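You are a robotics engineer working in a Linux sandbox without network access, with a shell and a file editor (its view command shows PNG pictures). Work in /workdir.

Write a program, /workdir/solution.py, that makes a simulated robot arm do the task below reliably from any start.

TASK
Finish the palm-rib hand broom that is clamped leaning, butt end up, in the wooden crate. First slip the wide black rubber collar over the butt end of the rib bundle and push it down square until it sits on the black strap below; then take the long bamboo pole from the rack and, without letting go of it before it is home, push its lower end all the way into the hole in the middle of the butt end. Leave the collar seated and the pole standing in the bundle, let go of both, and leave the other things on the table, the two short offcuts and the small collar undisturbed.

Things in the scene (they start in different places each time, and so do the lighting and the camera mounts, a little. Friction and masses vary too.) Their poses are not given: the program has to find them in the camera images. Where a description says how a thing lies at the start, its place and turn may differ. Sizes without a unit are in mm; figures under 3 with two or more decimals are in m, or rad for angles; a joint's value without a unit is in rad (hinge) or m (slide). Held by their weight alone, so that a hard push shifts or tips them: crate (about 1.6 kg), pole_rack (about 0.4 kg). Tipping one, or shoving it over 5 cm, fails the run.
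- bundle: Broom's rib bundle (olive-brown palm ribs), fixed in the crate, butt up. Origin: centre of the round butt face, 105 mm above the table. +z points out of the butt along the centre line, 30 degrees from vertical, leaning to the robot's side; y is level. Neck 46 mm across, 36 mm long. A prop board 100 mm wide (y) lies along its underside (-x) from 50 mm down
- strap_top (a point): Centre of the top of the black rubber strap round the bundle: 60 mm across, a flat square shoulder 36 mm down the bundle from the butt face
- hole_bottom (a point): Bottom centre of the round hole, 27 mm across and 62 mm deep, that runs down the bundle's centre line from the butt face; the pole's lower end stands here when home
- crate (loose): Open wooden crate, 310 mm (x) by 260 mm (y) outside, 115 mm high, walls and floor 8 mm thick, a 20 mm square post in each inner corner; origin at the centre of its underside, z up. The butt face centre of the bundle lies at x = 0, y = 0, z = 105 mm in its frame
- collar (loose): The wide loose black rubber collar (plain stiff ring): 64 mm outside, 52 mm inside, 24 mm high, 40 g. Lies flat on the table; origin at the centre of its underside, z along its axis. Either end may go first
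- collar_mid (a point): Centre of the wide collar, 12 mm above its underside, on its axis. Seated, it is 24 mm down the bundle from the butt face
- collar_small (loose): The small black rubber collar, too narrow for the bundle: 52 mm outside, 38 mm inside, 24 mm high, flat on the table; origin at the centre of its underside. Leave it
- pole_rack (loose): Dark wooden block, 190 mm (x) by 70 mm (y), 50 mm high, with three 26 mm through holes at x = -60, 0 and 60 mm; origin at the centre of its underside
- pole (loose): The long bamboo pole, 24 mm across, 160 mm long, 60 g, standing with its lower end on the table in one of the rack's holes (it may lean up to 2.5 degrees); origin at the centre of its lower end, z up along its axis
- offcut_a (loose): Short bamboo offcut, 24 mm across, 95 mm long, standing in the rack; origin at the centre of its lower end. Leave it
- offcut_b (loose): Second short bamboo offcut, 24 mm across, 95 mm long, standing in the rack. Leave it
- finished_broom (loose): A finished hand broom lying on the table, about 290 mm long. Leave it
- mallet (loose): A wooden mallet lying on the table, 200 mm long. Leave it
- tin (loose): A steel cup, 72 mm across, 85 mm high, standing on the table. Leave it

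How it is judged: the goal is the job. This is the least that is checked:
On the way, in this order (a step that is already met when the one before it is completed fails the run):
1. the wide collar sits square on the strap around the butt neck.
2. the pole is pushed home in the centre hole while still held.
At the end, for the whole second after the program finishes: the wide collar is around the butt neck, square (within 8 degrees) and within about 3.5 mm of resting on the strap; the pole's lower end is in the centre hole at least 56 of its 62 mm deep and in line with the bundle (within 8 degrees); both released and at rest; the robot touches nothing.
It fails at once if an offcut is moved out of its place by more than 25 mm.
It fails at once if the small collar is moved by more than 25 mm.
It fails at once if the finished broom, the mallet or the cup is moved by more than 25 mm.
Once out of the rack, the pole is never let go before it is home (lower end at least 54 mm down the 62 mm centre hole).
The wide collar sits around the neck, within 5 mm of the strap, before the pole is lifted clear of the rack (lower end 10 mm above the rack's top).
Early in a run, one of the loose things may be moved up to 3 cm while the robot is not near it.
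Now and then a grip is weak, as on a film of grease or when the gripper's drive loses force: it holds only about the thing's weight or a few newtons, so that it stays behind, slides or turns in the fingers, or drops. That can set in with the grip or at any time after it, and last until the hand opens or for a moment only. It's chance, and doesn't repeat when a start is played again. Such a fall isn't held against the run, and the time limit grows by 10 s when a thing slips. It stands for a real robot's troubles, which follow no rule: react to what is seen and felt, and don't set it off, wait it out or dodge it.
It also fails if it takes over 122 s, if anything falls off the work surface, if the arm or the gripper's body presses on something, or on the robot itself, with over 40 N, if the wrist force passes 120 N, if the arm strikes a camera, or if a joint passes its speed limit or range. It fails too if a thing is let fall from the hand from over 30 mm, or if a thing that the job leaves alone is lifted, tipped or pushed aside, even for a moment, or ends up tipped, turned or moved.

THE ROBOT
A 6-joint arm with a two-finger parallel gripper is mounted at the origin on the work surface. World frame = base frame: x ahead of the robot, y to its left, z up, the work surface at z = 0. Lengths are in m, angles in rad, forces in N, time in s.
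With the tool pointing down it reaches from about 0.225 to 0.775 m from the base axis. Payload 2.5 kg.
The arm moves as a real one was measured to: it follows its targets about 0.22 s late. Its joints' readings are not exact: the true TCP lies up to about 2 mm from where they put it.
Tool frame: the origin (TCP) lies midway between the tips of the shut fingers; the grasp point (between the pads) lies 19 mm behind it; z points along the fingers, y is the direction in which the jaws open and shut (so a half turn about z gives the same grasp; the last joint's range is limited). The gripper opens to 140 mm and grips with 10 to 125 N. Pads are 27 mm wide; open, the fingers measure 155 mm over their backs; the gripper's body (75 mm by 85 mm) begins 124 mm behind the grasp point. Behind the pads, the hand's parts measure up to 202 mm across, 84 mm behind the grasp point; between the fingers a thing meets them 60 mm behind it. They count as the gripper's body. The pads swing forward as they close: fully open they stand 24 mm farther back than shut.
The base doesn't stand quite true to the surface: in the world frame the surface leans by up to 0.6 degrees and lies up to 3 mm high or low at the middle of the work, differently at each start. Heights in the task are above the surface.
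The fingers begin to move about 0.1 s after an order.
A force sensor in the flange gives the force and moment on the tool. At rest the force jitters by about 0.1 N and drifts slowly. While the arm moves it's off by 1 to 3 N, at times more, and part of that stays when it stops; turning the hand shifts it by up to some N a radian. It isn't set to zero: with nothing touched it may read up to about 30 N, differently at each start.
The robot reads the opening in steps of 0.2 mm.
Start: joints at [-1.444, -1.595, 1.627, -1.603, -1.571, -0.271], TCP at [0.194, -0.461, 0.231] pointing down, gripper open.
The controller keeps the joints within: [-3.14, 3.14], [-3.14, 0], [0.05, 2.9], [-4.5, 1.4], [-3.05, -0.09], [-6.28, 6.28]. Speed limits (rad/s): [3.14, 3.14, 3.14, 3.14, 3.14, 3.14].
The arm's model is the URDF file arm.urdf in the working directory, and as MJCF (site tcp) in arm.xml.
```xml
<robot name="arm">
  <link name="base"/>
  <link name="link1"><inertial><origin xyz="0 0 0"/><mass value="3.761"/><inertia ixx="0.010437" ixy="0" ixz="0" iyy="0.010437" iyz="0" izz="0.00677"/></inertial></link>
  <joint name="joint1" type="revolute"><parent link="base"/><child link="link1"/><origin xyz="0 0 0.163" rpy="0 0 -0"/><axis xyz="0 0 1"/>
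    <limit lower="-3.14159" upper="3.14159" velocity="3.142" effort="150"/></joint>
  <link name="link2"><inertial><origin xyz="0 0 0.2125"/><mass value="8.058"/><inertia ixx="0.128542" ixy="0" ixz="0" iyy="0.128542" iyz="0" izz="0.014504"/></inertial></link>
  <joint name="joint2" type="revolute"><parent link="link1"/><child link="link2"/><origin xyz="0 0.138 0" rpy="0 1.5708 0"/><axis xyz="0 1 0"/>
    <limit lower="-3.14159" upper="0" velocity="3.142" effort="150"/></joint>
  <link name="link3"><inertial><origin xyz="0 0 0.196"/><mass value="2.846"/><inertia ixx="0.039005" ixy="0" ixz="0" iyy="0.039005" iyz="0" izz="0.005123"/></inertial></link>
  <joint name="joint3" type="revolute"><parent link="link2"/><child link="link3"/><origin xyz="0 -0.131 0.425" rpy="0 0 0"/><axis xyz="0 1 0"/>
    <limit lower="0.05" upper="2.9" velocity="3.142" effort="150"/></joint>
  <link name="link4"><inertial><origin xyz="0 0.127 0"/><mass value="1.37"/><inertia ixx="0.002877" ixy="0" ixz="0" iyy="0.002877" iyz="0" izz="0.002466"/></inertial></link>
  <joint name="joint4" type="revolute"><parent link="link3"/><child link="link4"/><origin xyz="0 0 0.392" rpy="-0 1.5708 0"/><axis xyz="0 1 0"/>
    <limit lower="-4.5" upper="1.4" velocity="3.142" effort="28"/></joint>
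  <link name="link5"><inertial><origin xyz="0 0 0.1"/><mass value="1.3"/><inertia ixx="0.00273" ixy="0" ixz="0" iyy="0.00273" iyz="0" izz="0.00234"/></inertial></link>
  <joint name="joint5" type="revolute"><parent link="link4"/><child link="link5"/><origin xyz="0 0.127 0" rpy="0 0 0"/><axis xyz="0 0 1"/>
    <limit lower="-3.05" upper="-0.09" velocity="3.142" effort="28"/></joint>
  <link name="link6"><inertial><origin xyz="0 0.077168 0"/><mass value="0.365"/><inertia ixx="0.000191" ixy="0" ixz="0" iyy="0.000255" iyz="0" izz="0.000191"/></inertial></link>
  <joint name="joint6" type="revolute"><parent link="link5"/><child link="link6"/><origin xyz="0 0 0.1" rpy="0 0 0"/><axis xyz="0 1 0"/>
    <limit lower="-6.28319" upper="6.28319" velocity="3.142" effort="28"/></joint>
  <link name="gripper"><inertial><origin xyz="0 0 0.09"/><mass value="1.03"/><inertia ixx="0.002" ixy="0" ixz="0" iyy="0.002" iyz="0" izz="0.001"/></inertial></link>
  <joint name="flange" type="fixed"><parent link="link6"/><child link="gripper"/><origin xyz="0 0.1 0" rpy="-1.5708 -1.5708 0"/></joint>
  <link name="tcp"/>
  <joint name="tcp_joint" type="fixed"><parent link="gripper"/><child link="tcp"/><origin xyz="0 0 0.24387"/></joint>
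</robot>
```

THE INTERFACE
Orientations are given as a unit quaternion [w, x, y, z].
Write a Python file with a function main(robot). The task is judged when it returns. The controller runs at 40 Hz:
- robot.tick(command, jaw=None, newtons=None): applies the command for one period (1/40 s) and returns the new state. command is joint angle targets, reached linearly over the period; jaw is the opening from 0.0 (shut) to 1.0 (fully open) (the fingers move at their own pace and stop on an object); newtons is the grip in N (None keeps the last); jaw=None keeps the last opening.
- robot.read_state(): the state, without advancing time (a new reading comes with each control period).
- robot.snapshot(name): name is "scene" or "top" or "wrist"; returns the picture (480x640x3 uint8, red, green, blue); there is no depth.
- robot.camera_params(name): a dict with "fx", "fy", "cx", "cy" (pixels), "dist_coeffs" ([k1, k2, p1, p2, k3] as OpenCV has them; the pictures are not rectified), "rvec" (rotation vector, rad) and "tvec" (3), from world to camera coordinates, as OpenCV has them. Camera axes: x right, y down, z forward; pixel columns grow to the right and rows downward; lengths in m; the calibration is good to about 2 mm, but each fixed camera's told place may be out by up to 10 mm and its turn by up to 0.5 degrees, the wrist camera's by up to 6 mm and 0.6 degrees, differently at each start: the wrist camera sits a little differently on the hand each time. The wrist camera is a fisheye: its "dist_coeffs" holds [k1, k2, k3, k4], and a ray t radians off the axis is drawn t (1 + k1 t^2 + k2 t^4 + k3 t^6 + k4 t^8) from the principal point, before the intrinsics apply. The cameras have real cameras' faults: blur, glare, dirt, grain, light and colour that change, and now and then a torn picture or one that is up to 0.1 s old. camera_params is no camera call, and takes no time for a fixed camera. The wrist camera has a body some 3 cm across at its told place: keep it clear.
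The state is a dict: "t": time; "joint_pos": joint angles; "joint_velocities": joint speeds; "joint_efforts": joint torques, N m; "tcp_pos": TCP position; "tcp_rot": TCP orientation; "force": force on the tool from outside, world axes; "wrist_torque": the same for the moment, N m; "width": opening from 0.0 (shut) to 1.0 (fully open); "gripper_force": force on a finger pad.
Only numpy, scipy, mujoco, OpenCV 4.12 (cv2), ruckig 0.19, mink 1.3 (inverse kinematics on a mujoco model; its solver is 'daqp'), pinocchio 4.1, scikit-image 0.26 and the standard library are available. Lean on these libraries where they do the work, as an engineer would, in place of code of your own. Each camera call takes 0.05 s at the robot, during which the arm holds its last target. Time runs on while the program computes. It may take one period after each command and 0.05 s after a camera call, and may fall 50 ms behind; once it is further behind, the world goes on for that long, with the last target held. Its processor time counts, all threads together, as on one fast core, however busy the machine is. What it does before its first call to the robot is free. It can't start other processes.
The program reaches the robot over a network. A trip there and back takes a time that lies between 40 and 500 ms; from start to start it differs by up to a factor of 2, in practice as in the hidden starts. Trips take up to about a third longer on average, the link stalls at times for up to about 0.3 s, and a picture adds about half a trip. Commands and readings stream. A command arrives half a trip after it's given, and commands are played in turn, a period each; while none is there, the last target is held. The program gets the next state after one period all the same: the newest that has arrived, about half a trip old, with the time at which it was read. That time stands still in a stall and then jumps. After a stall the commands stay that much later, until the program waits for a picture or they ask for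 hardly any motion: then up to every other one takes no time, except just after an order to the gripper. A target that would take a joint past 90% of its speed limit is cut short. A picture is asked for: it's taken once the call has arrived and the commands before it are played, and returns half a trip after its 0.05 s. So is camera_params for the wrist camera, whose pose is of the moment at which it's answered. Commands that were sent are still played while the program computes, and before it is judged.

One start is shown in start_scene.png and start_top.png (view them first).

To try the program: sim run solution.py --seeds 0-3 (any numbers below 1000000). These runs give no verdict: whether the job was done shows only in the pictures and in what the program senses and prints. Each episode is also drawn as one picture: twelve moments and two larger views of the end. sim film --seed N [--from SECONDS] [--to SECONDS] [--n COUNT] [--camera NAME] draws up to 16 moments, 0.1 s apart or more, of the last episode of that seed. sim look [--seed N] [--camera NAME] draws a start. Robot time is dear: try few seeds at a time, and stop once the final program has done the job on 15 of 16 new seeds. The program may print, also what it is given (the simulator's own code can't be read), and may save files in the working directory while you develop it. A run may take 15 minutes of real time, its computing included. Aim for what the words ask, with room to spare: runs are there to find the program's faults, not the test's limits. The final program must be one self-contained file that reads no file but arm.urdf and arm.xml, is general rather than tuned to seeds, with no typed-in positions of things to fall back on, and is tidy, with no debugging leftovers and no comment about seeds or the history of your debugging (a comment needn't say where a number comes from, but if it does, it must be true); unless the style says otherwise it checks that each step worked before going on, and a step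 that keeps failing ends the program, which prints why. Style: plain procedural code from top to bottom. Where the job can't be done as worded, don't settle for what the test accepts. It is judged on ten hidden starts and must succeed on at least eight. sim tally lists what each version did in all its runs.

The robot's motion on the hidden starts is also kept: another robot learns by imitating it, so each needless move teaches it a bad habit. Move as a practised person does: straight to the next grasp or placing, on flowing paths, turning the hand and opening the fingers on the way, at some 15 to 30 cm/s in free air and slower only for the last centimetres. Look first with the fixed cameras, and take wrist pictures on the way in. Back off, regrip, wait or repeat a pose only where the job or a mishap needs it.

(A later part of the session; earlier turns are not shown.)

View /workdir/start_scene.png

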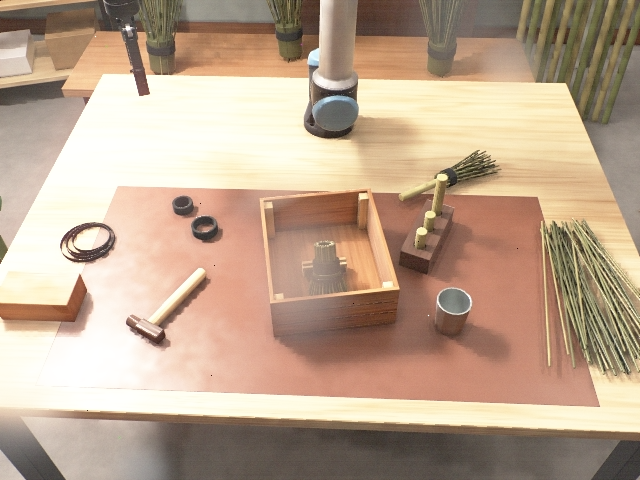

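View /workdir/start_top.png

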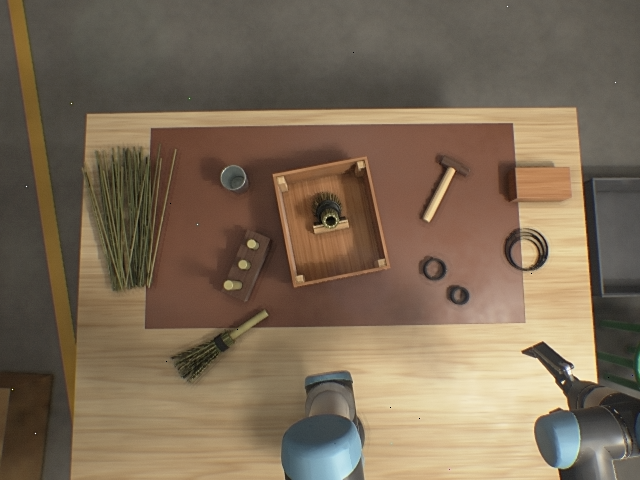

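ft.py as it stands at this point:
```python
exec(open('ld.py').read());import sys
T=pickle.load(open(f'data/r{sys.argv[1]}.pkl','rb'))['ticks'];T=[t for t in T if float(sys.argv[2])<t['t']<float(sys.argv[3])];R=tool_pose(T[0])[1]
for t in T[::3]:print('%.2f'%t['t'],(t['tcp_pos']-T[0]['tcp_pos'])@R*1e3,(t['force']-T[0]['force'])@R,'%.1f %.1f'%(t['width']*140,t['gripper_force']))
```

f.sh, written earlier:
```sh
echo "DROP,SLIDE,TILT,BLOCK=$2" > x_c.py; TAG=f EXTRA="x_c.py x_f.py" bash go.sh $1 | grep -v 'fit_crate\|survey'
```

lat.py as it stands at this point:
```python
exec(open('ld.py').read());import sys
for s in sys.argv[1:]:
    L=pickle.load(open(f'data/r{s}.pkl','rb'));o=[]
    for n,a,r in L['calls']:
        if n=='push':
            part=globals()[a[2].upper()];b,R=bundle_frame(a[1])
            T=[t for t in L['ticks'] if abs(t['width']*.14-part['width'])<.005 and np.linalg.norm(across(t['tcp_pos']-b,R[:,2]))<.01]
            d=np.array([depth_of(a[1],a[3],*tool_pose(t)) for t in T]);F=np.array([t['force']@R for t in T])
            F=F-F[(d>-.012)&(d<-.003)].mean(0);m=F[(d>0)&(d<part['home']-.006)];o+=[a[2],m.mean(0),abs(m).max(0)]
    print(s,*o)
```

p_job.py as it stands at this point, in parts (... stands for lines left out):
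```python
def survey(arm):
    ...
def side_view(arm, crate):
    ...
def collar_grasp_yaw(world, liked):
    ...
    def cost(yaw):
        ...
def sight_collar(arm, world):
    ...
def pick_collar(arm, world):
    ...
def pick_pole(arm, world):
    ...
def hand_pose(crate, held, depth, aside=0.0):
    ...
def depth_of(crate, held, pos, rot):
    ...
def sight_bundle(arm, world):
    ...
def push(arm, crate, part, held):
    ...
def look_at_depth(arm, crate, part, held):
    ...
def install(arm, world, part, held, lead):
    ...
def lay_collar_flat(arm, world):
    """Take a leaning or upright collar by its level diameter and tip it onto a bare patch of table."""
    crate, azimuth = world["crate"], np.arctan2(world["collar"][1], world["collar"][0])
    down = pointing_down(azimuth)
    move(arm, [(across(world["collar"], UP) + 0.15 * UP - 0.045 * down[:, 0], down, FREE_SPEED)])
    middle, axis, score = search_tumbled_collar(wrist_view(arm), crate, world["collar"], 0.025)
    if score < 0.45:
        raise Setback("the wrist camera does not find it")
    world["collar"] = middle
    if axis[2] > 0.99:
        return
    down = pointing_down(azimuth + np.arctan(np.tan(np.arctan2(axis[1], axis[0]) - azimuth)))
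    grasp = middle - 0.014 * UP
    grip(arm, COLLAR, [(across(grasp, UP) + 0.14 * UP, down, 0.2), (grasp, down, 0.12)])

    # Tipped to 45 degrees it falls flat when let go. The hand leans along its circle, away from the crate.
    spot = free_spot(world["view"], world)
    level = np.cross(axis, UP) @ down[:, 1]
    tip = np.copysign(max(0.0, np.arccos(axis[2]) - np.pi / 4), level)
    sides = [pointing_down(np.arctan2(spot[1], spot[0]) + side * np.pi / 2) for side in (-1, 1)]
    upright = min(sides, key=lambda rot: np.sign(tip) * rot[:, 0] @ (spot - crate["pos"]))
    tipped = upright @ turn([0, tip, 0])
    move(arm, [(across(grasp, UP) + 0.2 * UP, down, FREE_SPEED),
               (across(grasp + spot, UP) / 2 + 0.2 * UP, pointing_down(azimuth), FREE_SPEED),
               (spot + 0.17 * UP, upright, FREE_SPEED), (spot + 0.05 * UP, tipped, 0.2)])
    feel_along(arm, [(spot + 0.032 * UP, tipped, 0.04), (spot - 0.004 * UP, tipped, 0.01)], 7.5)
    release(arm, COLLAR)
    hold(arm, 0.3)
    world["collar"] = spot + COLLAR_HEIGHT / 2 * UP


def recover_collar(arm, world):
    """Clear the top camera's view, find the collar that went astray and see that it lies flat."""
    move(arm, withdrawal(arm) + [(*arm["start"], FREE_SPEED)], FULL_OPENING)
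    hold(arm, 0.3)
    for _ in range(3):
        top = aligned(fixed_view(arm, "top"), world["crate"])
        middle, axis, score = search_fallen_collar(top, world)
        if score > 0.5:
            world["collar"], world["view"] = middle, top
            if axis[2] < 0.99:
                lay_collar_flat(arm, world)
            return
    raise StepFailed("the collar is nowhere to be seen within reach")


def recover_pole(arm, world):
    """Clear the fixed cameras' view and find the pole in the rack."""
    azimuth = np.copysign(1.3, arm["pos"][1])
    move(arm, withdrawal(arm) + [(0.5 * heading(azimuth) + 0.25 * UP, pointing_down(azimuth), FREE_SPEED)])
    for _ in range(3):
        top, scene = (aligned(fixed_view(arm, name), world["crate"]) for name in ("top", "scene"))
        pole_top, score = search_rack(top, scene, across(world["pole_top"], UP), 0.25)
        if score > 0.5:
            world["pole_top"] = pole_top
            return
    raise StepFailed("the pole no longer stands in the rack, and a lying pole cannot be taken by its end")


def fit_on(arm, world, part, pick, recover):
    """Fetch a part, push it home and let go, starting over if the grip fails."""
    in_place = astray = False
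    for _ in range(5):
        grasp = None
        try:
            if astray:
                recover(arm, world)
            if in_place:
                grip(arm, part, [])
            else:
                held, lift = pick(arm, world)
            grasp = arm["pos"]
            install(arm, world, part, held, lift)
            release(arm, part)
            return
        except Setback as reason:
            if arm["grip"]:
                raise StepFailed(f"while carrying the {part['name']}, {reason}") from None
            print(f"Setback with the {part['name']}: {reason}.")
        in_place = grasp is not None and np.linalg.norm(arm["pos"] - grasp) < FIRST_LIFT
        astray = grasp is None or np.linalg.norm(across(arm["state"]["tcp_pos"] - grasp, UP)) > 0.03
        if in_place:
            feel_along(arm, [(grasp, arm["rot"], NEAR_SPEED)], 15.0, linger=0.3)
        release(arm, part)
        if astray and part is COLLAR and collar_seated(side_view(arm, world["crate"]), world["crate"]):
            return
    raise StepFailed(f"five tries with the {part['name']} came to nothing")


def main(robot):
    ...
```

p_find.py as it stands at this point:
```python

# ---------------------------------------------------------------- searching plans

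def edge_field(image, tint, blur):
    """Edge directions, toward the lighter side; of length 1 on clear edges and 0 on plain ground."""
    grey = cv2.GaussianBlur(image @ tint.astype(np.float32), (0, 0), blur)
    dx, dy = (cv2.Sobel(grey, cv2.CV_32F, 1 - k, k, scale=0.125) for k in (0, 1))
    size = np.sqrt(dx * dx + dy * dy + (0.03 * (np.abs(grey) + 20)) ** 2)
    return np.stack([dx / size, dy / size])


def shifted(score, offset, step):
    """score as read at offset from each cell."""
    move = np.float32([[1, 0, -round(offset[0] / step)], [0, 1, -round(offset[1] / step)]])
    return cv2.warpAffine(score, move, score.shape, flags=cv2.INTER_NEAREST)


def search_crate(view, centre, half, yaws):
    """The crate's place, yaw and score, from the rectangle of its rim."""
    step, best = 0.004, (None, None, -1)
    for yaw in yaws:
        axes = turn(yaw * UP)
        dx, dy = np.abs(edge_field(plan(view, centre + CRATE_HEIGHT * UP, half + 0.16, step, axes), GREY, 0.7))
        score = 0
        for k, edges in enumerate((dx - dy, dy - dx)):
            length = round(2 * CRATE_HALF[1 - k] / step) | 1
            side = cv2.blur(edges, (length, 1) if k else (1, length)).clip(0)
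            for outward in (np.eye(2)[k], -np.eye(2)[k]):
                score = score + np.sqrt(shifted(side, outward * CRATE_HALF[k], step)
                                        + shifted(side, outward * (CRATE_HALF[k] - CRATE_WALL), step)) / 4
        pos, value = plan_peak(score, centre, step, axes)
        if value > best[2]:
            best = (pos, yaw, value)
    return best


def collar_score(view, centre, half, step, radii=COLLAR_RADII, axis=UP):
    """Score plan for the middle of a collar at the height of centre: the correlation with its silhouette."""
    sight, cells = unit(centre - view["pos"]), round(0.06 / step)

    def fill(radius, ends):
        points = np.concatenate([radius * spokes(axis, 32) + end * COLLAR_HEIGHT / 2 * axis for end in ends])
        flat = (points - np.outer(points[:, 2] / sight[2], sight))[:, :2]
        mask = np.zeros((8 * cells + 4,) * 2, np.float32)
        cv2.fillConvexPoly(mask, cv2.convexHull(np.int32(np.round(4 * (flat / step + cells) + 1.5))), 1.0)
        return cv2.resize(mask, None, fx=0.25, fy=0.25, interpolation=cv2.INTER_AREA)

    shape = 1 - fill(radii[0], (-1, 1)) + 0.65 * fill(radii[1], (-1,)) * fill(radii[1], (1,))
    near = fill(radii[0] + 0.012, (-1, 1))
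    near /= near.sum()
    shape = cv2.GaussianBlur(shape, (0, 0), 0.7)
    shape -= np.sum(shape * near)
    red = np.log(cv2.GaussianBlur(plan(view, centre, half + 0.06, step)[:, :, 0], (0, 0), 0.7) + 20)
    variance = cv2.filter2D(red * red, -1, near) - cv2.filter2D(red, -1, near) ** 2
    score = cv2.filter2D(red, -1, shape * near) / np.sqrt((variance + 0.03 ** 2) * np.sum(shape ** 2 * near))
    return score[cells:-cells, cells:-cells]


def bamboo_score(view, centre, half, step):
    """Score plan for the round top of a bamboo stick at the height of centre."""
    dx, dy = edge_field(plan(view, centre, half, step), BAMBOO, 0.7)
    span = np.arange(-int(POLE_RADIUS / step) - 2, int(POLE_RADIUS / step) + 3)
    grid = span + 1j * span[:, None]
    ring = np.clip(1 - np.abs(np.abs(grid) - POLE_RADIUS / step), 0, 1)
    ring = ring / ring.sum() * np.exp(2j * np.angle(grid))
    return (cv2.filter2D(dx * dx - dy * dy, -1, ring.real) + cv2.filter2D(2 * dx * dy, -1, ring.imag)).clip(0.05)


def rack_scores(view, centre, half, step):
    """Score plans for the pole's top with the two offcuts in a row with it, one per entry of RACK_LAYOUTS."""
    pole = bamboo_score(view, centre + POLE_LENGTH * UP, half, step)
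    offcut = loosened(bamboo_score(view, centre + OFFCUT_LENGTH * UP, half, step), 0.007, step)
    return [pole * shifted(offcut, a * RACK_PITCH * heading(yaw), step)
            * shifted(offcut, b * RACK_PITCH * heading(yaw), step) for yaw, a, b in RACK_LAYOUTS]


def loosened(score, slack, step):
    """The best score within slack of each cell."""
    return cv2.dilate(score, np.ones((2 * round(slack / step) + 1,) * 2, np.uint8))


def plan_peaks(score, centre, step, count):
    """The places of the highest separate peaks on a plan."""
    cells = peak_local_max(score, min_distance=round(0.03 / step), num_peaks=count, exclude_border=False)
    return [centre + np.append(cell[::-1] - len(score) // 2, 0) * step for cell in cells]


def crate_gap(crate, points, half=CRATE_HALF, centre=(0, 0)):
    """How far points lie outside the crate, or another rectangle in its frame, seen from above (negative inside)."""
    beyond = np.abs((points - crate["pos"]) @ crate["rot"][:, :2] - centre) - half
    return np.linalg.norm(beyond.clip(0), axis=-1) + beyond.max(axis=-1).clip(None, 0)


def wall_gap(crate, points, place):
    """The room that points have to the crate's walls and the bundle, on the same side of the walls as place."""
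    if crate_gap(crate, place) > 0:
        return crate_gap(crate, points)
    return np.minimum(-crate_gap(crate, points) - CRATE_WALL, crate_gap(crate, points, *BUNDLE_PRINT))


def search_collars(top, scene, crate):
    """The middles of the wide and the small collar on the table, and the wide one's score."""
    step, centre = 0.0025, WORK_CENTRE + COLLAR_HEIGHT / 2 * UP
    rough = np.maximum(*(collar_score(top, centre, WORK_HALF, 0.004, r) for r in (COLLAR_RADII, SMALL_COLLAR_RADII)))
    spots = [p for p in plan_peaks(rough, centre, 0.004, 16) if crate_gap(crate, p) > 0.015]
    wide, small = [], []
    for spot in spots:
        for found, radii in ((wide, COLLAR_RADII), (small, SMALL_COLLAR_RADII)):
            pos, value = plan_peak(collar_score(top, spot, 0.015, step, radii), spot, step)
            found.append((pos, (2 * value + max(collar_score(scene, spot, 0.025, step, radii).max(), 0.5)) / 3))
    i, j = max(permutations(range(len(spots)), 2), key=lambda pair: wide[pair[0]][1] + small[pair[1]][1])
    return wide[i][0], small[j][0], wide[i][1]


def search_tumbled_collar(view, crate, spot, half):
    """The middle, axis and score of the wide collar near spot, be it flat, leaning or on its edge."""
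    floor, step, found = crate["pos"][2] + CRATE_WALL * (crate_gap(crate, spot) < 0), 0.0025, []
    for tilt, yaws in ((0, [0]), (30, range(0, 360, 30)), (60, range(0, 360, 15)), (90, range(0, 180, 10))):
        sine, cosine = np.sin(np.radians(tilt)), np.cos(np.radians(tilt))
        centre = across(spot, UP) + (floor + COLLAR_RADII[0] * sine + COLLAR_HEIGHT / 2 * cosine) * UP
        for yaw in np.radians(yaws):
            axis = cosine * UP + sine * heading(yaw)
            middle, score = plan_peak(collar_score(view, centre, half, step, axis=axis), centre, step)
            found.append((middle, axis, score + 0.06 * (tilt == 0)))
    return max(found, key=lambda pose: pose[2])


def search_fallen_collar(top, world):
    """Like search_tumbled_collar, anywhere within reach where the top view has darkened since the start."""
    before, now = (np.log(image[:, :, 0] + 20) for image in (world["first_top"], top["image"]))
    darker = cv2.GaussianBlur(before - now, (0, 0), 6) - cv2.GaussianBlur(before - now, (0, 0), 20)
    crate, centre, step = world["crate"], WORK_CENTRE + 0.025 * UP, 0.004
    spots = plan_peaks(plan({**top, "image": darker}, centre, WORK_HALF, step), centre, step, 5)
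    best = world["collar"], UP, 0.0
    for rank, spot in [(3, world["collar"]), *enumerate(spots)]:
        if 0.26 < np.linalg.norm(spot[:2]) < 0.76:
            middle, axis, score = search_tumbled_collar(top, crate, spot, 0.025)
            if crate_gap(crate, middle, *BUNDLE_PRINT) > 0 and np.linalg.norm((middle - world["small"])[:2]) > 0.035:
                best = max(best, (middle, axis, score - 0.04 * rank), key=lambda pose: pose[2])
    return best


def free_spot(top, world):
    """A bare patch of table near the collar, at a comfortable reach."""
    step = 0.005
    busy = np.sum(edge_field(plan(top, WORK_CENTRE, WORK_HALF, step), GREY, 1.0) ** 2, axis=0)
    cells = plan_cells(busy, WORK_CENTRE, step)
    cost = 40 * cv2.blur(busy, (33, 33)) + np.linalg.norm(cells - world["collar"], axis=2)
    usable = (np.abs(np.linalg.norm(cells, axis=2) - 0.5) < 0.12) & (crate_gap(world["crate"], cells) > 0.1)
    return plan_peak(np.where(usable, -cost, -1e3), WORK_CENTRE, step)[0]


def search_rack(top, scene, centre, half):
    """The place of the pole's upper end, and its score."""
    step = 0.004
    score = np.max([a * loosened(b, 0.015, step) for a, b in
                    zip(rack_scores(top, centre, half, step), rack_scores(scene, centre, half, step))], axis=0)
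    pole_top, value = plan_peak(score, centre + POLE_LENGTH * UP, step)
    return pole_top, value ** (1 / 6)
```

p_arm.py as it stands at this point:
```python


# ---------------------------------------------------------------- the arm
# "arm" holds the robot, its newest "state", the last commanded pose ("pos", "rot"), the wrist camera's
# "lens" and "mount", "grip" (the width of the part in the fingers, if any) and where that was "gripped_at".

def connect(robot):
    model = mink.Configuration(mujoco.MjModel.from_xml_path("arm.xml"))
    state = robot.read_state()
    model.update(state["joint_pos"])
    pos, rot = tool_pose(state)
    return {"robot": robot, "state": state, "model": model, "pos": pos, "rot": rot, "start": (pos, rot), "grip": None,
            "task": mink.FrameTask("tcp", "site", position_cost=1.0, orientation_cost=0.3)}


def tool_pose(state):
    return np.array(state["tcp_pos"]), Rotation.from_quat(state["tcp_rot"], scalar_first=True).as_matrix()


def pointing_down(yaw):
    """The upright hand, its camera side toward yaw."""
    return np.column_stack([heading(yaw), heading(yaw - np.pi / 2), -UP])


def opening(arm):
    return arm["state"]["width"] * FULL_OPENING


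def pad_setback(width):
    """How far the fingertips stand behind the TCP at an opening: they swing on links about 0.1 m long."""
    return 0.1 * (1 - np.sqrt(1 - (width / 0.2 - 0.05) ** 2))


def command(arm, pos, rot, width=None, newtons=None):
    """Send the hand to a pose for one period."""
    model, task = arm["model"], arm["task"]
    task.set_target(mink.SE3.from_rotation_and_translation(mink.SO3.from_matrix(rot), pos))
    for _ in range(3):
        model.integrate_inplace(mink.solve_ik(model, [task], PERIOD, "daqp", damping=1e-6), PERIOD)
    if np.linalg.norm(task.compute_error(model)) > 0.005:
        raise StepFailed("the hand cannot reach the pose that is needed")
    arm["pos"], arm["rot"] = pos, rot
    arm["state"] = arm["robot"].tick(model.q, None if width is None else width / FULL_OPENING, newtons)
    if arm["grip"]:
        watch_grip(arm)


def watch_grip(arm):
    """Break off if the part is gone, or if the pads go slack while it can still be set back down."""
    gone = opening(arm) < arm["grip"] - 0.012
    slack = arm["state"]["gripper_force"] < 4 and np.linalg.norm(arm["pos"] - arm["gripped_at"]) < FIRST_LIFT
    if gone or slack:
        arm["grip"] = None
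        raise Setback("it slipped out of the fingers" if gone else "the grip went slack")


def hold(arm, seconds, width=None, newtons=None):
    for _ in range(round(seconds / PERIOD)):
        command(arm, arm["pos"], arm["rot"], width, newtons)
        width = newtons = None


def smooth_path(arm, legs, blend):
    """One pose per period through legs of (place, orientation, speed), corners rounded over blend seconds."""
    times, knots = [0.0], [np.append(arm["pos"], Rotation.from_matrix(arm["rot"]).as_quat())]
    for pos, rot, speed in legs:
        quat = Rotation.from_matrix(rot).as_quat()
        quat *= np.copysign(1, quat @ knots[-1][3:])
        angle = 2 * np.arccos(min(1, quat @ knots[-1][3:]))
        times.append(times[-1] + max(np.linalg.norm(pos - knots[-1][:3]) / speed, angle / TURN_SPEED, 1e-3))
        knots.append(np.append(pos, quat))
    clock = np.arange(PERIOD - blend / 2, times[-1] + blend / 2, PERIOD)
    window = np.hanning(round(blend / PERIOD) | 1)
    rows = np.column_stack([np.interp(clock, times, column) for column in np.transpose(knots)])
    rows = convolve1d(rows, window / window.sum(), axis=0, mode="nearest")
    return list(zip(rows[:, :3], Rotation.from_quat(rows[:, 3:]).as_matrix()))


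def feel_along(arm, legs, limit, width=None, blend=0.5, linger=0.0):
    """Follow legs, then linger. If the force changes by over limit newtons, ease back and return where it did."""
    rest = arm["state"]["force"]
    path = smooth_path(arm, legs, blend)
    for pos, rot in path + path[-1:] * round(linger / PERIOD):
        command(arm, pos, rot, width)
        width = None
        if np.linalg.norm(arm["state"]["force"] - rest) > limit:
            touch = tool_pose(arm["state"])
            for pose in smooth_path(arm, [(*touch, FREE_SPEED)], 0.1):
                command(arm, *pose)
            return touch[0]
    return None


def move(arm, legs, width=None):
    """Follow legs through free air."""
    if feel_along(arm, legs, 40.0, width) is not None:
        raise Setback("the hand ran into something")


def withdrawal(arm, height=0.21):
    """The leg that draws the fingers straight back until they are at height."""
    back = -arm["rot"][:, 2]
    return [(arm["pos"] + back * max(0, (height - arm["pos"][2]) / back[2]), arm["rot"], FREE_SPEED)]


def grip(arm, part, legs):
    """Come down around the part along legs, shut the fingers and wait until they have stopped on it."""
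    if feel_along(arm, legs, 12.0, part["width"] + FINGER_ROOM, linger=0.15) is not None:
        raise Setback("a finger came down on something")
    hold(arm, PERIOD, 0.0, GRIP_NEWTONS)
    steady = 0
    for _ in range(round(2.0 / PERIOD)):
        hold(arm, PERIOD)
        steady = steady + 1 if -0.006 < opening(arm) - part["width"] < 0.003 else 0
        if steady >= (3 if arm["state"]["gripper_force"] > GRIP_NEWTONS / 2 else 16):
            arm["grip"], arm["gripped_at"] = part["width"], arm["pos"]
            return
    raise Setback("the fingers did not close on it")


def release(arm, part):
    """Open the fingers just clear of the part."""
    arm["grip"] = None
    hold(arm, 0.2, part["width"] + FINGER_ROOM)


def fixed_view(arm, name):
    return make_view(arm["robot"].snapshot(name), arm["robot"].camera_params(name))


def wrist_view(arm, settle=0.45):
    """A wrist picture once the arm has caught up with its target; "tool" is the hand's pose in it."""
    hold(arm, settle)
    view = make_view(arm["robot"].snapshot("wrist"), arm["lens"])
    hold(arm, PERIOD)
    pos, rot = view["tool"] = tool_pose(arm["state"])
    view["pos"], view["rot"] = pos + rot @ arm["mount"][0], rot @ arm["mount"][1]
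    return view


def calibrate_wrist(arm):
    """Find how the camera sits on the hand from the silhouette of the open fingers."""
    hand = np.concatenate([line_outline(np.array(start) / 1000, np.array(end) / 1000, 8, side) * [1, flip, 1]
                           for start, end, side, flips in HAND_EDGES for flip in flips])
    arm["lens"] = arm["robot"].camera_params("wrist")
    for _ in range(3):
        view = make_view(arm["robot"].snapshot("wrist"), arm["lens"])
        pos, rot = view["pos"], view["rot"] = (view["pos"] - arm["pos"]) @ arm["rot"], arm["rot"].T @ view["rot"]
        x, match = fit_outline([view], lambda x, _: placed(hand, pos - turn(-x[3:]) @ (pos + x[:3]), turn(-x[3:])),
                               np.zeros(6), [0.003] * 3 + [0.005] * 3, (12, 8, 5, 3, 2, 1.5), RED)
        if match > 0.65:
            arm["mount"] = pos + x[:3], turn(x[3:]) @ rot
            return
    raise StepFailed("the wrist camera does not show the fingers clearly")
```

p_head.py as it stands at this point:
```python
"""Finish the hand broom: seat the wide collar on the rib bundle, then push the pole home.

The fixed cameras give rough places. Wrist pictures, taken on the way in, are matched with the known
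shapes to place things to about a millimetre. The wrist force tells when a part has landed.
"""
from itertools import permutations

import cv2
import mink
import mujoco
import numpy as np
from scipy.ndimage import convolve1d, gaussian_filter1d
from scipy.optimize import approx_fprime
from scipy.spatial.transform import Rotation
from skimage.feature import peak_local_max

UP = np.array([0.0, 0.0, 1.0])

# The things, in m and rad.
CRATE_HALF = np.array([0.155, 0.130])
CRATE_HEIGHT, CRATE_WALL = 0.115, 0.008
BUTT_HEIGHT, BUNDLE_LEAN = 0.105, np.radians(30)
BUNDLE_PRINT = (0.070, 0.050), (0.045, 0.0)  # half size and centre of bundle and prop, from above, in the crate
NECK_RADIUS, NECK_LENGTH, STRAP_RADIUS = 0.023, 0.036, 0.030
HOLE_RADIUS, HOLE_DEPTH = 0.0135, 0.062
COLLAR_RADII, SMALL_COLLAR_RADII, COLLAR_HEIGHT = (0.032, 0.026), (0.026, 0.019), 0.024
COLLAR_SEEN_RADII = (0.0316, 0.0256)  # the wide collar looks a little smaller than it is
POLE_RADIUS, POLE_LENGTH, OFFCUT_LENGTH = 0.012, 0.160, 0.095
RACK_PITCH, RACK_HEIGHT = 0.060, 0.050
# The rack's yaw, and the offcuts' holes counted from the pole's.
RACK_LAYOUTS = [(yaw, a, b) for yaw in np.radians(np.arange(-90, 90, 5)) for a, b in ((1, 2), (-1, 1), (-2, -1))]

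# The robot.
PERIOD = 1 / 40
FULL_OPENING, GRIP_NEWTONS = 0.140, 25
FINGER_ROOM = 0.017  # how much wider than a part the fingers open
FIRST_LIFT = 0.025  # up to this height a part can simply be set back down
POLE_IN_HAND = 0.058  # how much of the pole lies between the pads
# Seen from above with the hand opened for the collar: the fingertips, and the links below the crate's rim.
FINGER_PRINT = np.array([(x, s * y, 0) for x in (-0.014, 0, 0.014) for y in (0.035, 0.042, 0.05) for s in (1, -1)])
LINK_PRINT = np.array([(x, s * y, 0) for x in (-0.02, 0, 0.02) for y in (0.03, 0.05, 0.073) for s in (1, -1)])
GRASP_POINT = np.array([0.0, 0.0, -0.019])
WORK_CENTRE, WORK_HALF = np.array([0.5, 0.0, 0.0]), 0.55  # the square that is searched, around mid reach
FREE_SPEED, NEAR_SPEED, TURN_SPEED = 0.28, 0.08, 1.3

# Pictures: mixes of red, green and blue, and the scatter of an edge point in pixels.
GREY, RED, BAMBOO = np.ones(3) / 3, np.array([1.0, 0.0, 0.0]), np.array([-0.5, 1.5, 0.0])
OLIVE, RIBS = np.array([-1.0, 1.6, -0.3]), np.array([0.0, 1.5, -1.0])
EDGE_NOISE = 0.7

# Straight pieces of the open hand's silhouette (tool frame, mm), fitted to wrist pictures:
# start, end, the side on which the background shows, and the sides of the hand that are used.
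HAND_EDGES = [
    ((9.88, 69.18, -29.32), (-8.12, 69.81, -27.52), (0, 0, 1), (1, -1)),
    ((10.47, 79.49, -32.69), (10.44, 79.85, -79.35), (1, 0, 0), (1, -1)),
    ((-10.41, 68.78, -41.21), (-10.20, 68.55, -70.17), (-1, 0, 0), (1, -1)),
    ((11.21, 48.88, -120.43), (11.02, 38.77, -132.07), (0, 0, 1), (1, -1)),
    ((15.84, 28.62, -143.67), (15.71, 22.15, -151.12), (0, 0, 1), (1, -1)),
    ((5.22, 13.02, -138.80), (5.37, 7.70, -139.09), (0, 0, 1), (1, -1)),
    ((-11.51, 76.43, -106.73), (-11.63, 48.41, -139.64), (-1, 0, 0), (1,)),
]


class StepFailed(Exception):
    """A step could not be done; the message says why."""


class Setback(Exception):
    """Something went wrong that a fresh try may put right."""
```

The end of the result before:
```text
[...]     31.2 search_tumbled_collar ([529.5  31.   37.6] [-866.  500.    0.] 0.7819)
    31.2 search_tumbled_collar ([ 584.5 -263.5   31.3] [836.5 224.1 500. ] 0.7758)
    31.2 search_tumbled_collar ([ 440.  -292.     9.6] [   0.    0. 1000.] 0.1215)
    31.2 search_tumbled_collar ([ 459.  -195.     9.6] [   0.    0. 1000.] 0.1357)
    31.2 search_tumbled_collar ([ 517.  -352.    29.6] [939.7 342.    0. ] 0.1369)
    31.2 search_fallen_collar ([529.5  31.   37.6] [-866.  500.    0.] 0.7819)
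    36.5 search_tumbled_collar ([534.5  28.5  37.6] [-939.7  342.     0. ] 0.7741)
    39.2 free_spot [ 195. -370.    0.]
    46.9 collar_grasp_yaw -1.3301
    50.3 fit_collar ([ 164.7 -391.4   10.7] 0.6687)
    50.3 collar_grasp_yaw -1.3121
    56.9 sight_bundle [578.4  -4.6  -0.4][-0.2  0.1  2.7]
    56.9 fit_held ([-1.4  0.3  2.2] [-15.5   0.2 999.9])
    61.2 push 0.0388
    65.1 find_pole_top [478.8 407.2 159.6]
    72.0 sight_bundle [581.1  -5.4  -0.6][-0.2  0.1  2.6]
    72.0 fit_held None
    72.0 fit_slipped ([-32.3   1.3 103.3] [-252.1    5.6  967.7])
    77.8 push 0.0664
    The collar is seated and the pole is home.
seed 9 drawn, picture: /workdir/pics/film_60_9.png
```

```bash
cd /workdir; cat > pk.py <<'E'
exec(open('ld.py').read());import sys
for s in sys.argv[1:]:
    T=pickle.load(open(f'data/r{s}.pkl','rb'))['ticks'];F=np.array([np.linalg.norm(t['force']-T[0]['force']) for t in T])
    print(s,[(round(T[i]['t'],1),int(F[i])) for i in range(len(T)) if F[i]>10 and F[i]==F[max(0,i-20):i+20].max() and F[i]!=F[i-1]])
E
python pk.py 9f; python ft.py 9f 7.9 10; python ft.py 9f 19.2 21;python ft.py 9f 44.8 47.3
```

View /workdir/pics/film_60_9.png

```text
9f [(7.7, 12), (9.3, 77), (19.5, 21), (25.2, 12), (39.1, 16), (39.7, 13), (46.7, 43), (53.1, 17), (61.8, 25), (78.2, 17)]
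7.94 [0. 0. 0.] [0. 0. 0.] 61.4 20.8
8.00 [-0.06  0.02  0.14] [0.45 0.61 1.65] 62.3 4.3
8.08 [-0.09  0.02  0.22] [0.6  0.63 2.18] 62.3 2.7
8.17 [-0.08  0.02  0.23] [0.31 0.91 1.89] 62.3 2.6
8.23 [-0.1   0.01  0.24] [0.35 0.92 1.96] 62.3 2.6
8.29 [-0.1   0.01  0.23] [0.73 0.9  1.82] 62.3 2.6
8.38 [-0.19 -0.01 -0.03] [0.42 0.56 2.47] 62.3 2.6
8.47 [-0.28 -0.03 -1.81] [0.47 0.75 3.41] 62.3 2.5
8.53 [-0.31 -0.02 -5.57] [-0.09  1.15  2.63] 62.3 2.2
8.61 [ -0.02  -0.01 -10.69] [-0.17  0.38  2.27] 62.3 1.9
8.69 [  0.05  -0.01 -14.36] [0.23 0.16 2.27] 62.3 2.4
8.72 [  0.15   0.02 -15.34] [0.2  0.11 2.4 ] 60.4 25.2
8.81 [  0.06   0.02 -15.93] [0.65 0.21 2.15] 60.2 25.2
8.89 [  0.02  -0.   -14.61] [ -3.09  -0.59 -15.53] 60.4 26.9
8.97 [  0.66   0.08 -13.32] [-18.47  -1.25 -46.28] 60.4 29.5
9.05 [  1.84   0.11 -11.03] [ -6.91  -1.06 -35.47] 60.4 31.7
9.09 [ 2.34  0.1  -9.77] [ -4.69  -0.83 -37.75] 60.4 33.6
9.22 [ 3.32  0.14 -6.62] [ -3.45  -3.84 -56.45] 60.4 38.8
9.28 [ 3.57  0.16 -5.88] [ -6.49  -4.38 -60.34] 60.4 39.7
9.35 [ 3.75  0.18 -5.35] [ -6.08  -4.67 -58.01] 60.4 40.0
9.44 [ 3.79  0.09 -5.11] [ -5.06  -3.33 -55.38] 60.4 40.1
9.52 [ 2.56  0.09 -6.05] [ 2.87  0.85 -2.6 ] 60.4 36.0
9.59 [ 0.25  0.01 -7.95] [-0.28  1.02  2.67] 62.7 0.6
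19.21 [0. 0. 0.] [0. 0. 0.] 81.1 0.0
19.28 [-0.03 -0.    1.54] [ 0.39 -0.22 -0.24] 81.1 0.0
19.36 [-0.    0.    2.35] [ 0.35 -0.35 -0.25] 81.1 0.0
19.43 [ 0.   -0.    2.76] [ 0.42 -0.26  0.24] 75.0 0.0
19.51 [0.21 0.05 2.71] [-3.18 -0.94 -9.19] 61.4 24.3
19.56 [0.2  0.04 2.71] [-2.8 -0.2 -8.6] 61.4 24.3
19.65 [0.21 0.06 2.72] [-3.34 -0.26 -8.86] 61.4 24.4
19.70 [0.23 0.04 2.88] [-0.   -0.24 -2.78] 61.0 28.2
19.81 [0.12 0.03 3.12] [ 0.37  0.38 -0.18] 62.3 4.4
19.87 [0.08 0.05 3.18] [ 0.31  0.45 -0.78] 62.3 4.2
19.94 [0.08 0.06 3.21] [ 0.29  0.29 -0.65] 62.3 4.1
20.02 [0.08 0.05 3.19] [ 0.26  0.4  -0.4 ] 62.3 4.1
20.11 [0.07 0.05 3.16] [ 0.39  0.52 -0.04] 62.3 4.1
20.18 [-0.05  0.01  2.78] [ 0.52 -0.37  0.67] 62.3 4.0
20.25 [-0.15 -0.    1.19] [-0.03  0.45  1.  ] 62.3 3.9
20.32 [-0.23 -0.01 -2.68] [ 0.07 -0.48  1.53] 62.3 3.5
20.38 [-0.2  -0.01 -8.72] [-0.58 -0.82  2.04] 62.3 3.0
20.45 [  0.02   0.03 -20.37] [ 0.59 -0.59  0.66] 53.9 0.0
20.56 [  0.56   0.11 -43.46] [-0.08  0.27  0.78] 10.2 0.0
20.63 [  0.92   0.15 -62.11] [ 1.21 -1.05  0.24] 0.0 0.0
20.70 [  1.15   0.17 -79.63] [ 0.74 -0.66  0.5 ] 0.0 0.0
20.78 [   1.28    0.03 -102.07] [0.3  0.31 0.68] 0.0 0.0
20.84 [   1.2    -0.33 -117.09] [ 0.76 -1.02 -0.69] 0.0 0.0
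20.86 [   1.08   -0.51 -121.03] [ 0.2  -0.38 -0.7 ] 0.0 0.0
44.81 [0. 0. 0.] [0. 0. 0.] 63.3 25.3
44.89 [ 1.67 -0.02  1.69] [-0.79 -0.2  -0.29] 63.3 25.3
44.94 [ 2.84 -0.02  2.85] [-0.78 -0.33 -0.51] 63.3 25.3
45.04 [5.22 0.01 5.26] [-0.02 -0.09  0.01] 63.3 25.3
45.10 [6.5  0.01 6.56] [ 0.31 -0.47 -0.22] 63.3 25.3
45.16 [7.73 0.   7.8 ] [-0.02 -0.45  0.1 ] 63.3 25.3
45.26 [9.54 0.01 9.63] [ 0.02 -0.32 -0.07] 63.3 25.3
45.34 [10.7   0.02 10.8 ] [-0.04 -0.21 -0.05] 63.3 25.3
45.38 [11.09  0.02 11.18] [-0.11 -0.25  0.14] 63.3 25.3
45.49 [12.22  0.01 12.31] [-0.08 -0.15  0.08] 63.3 25.3
45.57 [12.83  0.   12.92] [0.11 0.2  0.11] 63.3 25.3
45.63 [13.35  0.   13.42] [ 0.    0.08 -0.42] 63.3 25.3
45.70 [13.84  0.01 13.94] [-0.07 -0.02 -0.18] 63.3 25.3
45.79 [14.5 -0.  14.6] [-0.06 -0.28 -0.57] 63.3 25.3
45.87 [15.03  0.01 15.13] [0.27 0.58 0.05] 63.3 25.3
45.92 [15.39  0.01 15.5 ] [ 0.11  0.11 -0.2 ] 63.3 25.3
46.00 [15.99  0.01 16.08] [-0.27 -0.29 -0.  ] 63.3 25.3
46.08 [16.52  0.01 16.62] [ 0.07 -0.08  0.06] 63.3 25.3
46.16 [17.1   0.01 17.21] [-0.24  0.02 -0.18] 63.3 25.3
46.20 [17.39  0.   17.5 ] [-0.09  0.12 -0.23] 63.3 25.4
46.32 [18.12 -0.11 18.13] [ -5.57   2.67 -10.78] 63.3 26.0
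46.38 [18.46 -0.19 18.34] [ -8.97   4.56 -17.75] 63.3 26.5
46.47 [19.02 -0.3  18.6 ] [-14.13   8.08 -29.76] 63.3 27.3
46.51 [19.27 -0.34 18.72] [-15.58   9.12 -31.39] 63.3 27.3
46.62 [20.13 -0.65 19.15] [-14.96   7.18 -34.99] 63.3 28.0
46.68 [20.67 -0.83 19.47] [-13.36   8.29 -37.33] 63.3 28.1
46.76 [21.26 -1.03 19.83] [-15.84   6.51 -38.45] 63.3 28.4
46.83 [21.64 -1.31 20.36] [-11.95  -0.39 -25.6 ] 63.3 27.5
46.88 [21.17 -1.32 20.42] [ -7.56  -4.46 -12.  ] 63.3 26.5
46.99 [19.88 -0.19 19.75] [-0.04  0.25 -0.81] 77.3 0.0
47.06 [19.2  -0.13 19.15] [-0.06  0.19 -0.09] 80.9 0.0
47.12 [18.75 -0.13 18.73] [-1.1  -0.57  0.5 ] 81.1 0.1
47.17 [18.56 -0.12 18.55] [-0.6   0.15 -0.04] 81.1 0.0
47.27 [18.3  -0.11 18.3 ] [-0.68 -0.09 -0.21] 81.1 0.0
```

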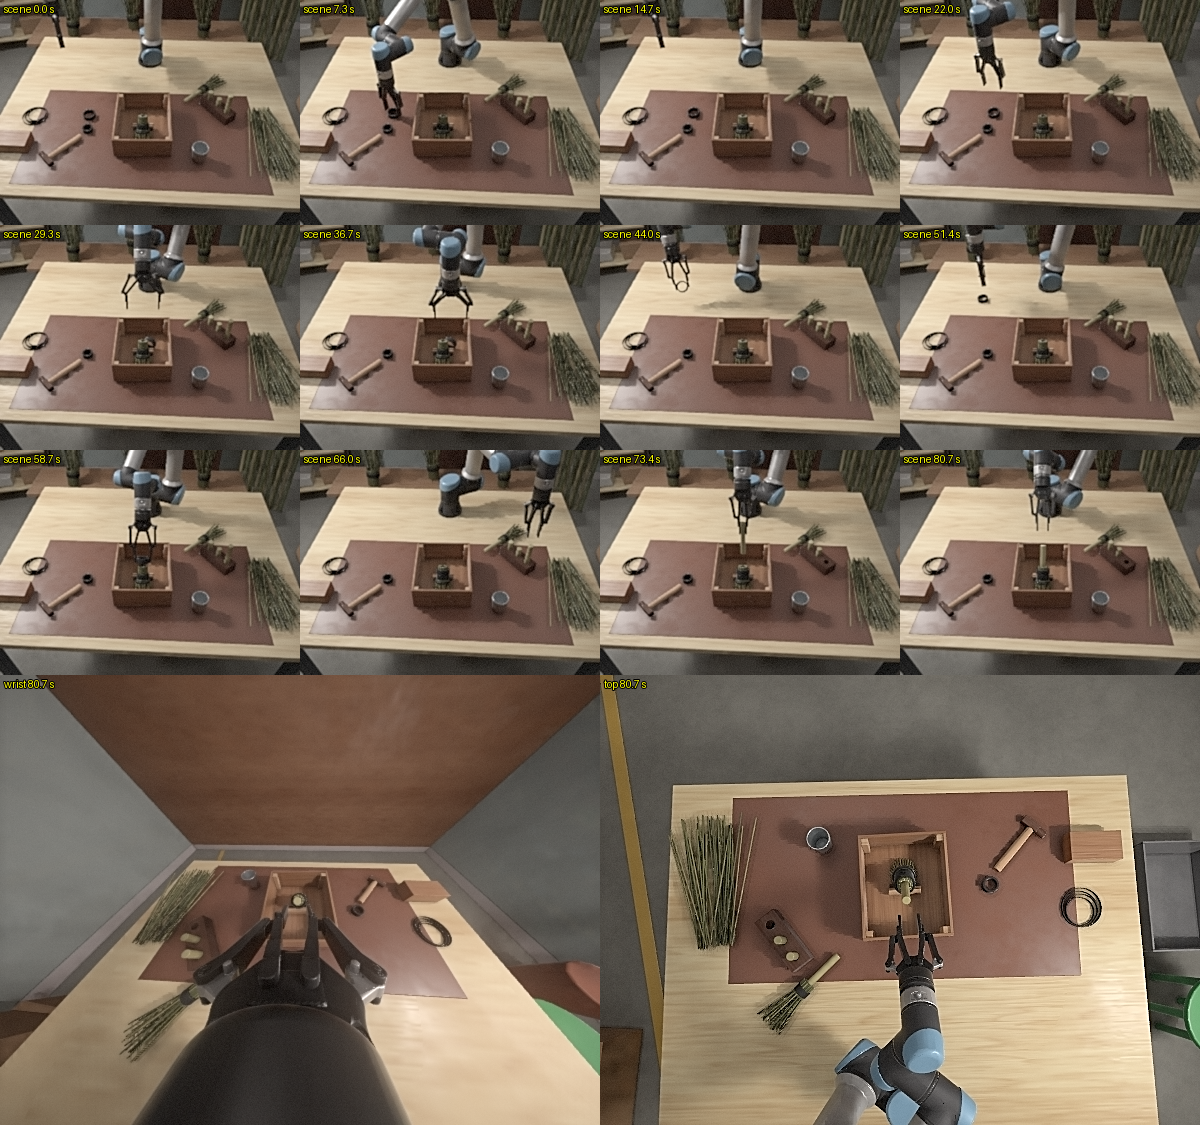

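```bash
cd /workdir; python - <<'E'
def sub(f,*pairs):
    s=open(f).read()
    for a,b in pairs:
        assert a in s,a
        s=s.replace(a,b)
    open(f,'w').write(s)
sub('p_job.py',('''        if in_place:
            feel_along(arm, [(grasp, arm["rot"], NEAR_SPEED)], 15.0, linger=0.3)
''',''),('grip(arm, part, [])','hold(arm, 0.5)\n                grip(arm, part, [(arm["gripped_at"], arm["rot"], NEAR_SPEED)])'),
('(spot + 0.032 * UP, tipped, 0.04), (spot - 0.004 * UP, tipped, 0.01)','(spot + 0.028 * UP, tipped, 0.04), (spot + 0.005 * UP, tipped, 0.006)'),
('''    move(arm, withdrawal(arm) + [(*arm["start"]''','''    lost_at = across(arm["state"]["tcp_pos"], UP)
    move(arm, withdrawal(arm) + [(*arm["start"]'''),('search_fallen_collar(top, world)','search_fallen_collar(top, world, lost_at)'),
("        if score > 0.5:\n            world[\"collar\"]","        if score > 0.55:\n            world[\"collar\"]"),("if score < 0.45:","if score < 0.5:"))
sub('p_find.py',('(top, world):','(top, world, lost_at):'),('anywhere within reach where','around lost_at where'),('WORK_CENTRE + 0.025 * UP','lost_at + 0.025 * UP'),('darker}, centre, WORK_HALF, step), centre, step, 5)','darker}, centre, 0.28, step), centre, step, 3)'),('score - 0.04 * rank','score - 0.08 * rank'),('[(3, world','[(2, world'))
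sub('p_arm.py',('["gripper_force"] < 4 and np','["gripper_force"] < GRIP_NEWTONS / 3 and np'),("while it can still be set back down","before it has really been lifted"))
sub('p_head.py',("0.025  # up to this height a part can simply be set back down","0.020  # up to this height a part can be let go and gripped again on the spot"))
sub('p_log.py',("      _pk.dump","      _L['views']=_L['views'][:14];_L['calls']=_L['calls'][:30]\n      _pk.dump"))
E
bash f.sh 8 "(.064,.05),.025,0,0"; bash f.sh 10 "(.064,.22),0,0,1"
```

```text
seed 8: stopped at 18.54 s: the program stopped with an error, or used up its computing time (18.54 s, 1.17 s of it while the program computed)
  peaks (forces smoothed over 0.04 s; joint_speed as a share of its limit): {'wrist_N': 11.63, 'joint_speed': 0.4}
  printed:
    Traceback (most recent call last):
      File "/workdir/dev.py", line 1041, in main
        try:_main(_R(robot))
            ~~~~~^^^^^^^^^^^
      File "/workdir/dev.py", line 979, in main
        fit_on(arm, world, COLLAR, pick_collar, recover_collar)
        ~~~~~~^^^^^^^^^^^^^^^^^^^^^^^^^^^^^^^^^^^^^^^^^^^^^^^^^
      File "/workdir/dev.py", line 951, in fit_on
        recover(arm, world)
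        ~~~~~~~^^^^^^^^^^^^
      File "/workdir/dev.py", line 926, in recover_collar
        lay_collar_flat(arm, world)
        ~~~~~~~~~~~~~~~^^^^^^^^^^^^
      File "/workdir/dev.py", line 900, in lay_collar_flat
        spot = free_spot(world["view"], world)
      File "/workdir/dev.py", line 1025, in w
        r=g(*a,**k)
    TypeError: free_spot() missing 1 required positional argument: 'lost_at'
    0.0 collar_grasp_yaw -0.5505
    4.4 fit_collar ([ 430.  -396.3   10.5] 0.7469)
    4.4 collar_grasp_yaw -0.5701
    Setback with the collar: it slipped out of the fingers.
    8.7 collar_seated False
    11.5 search_tumbled_collar ([ 405.  -406.3   32. ] [1000.    0.    0.] 0.1527)
    11.5 search_tumbled_collar ([ 505.8 -399.4   32. ] [984.8 173.6   0. ] 0.7340)
    11.5 search_tumbled_collar ([ 390.3 -500.9   32. ] [1000.    0.    0.] 0.5297)
    11.5 search_tumbled_collar ([457.8 -37.4  40. ] [-173.6  984.8    0. ] 0.6664)
    11.5 search_fallen_collar ([ 505.8 -399.4   32. ] [984.8 173.6   0. ] 0.7340)
    15.3 search_tumbled_collar ([ 505.8 -396.9   32. ] [939.7 342.    0. ] 0.7423)
seed 8 drawn, picture: /workdir/pics/film_61_8.png
seed 10: stopped at 20.47 s: the force at the wrist passed 120 N (20.47 s, 1.17 s of it while the program computed)
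  peaks (forces smoothed over 0.04 s; joint_speed as a share of its limit): {'wrist_N': 132.24, 'joint_speed': 0.42}
  printed:
    0.0 collar_grasp_yaw -0.6432
    5.3 fit_collar ([ 645.5 -235.7    9.4] 0.7465)
    5.3 collar_grasp_yaw -0.6469
    Setback with the collar: it slipped out of the fingers.
    10.2 collar_seated False
    13.8 search_tumbled_collar ([ 620.5 -260.7   32. ] [1000.    0.    0.] 0.2978)
    13.8 search_tumbled_collar ([515.  -25.1  40. ] [-173.6  984.8    0. ] 0.9000)
    13.8 search_tumbled_collar ([628.5  72.4  40. ] [-642.8  766.     0. ] 0.5944)
    13.8 search_tumbled_collar ([748.   80.9  40. ] [-342.   939.7    0. ] 0.6418)
    13.8 search_fallen_collar ([515.  -25.1  40. ] [-173.6  984.8    0. ] 0.9000)
    18.2 search_tumbled_collar ([500.  -22.6  40. ] [-173.6  984.8    0. ] 0.9245)
seed 10 drawn, picture: /workdir/pics/film_62_10.png
```

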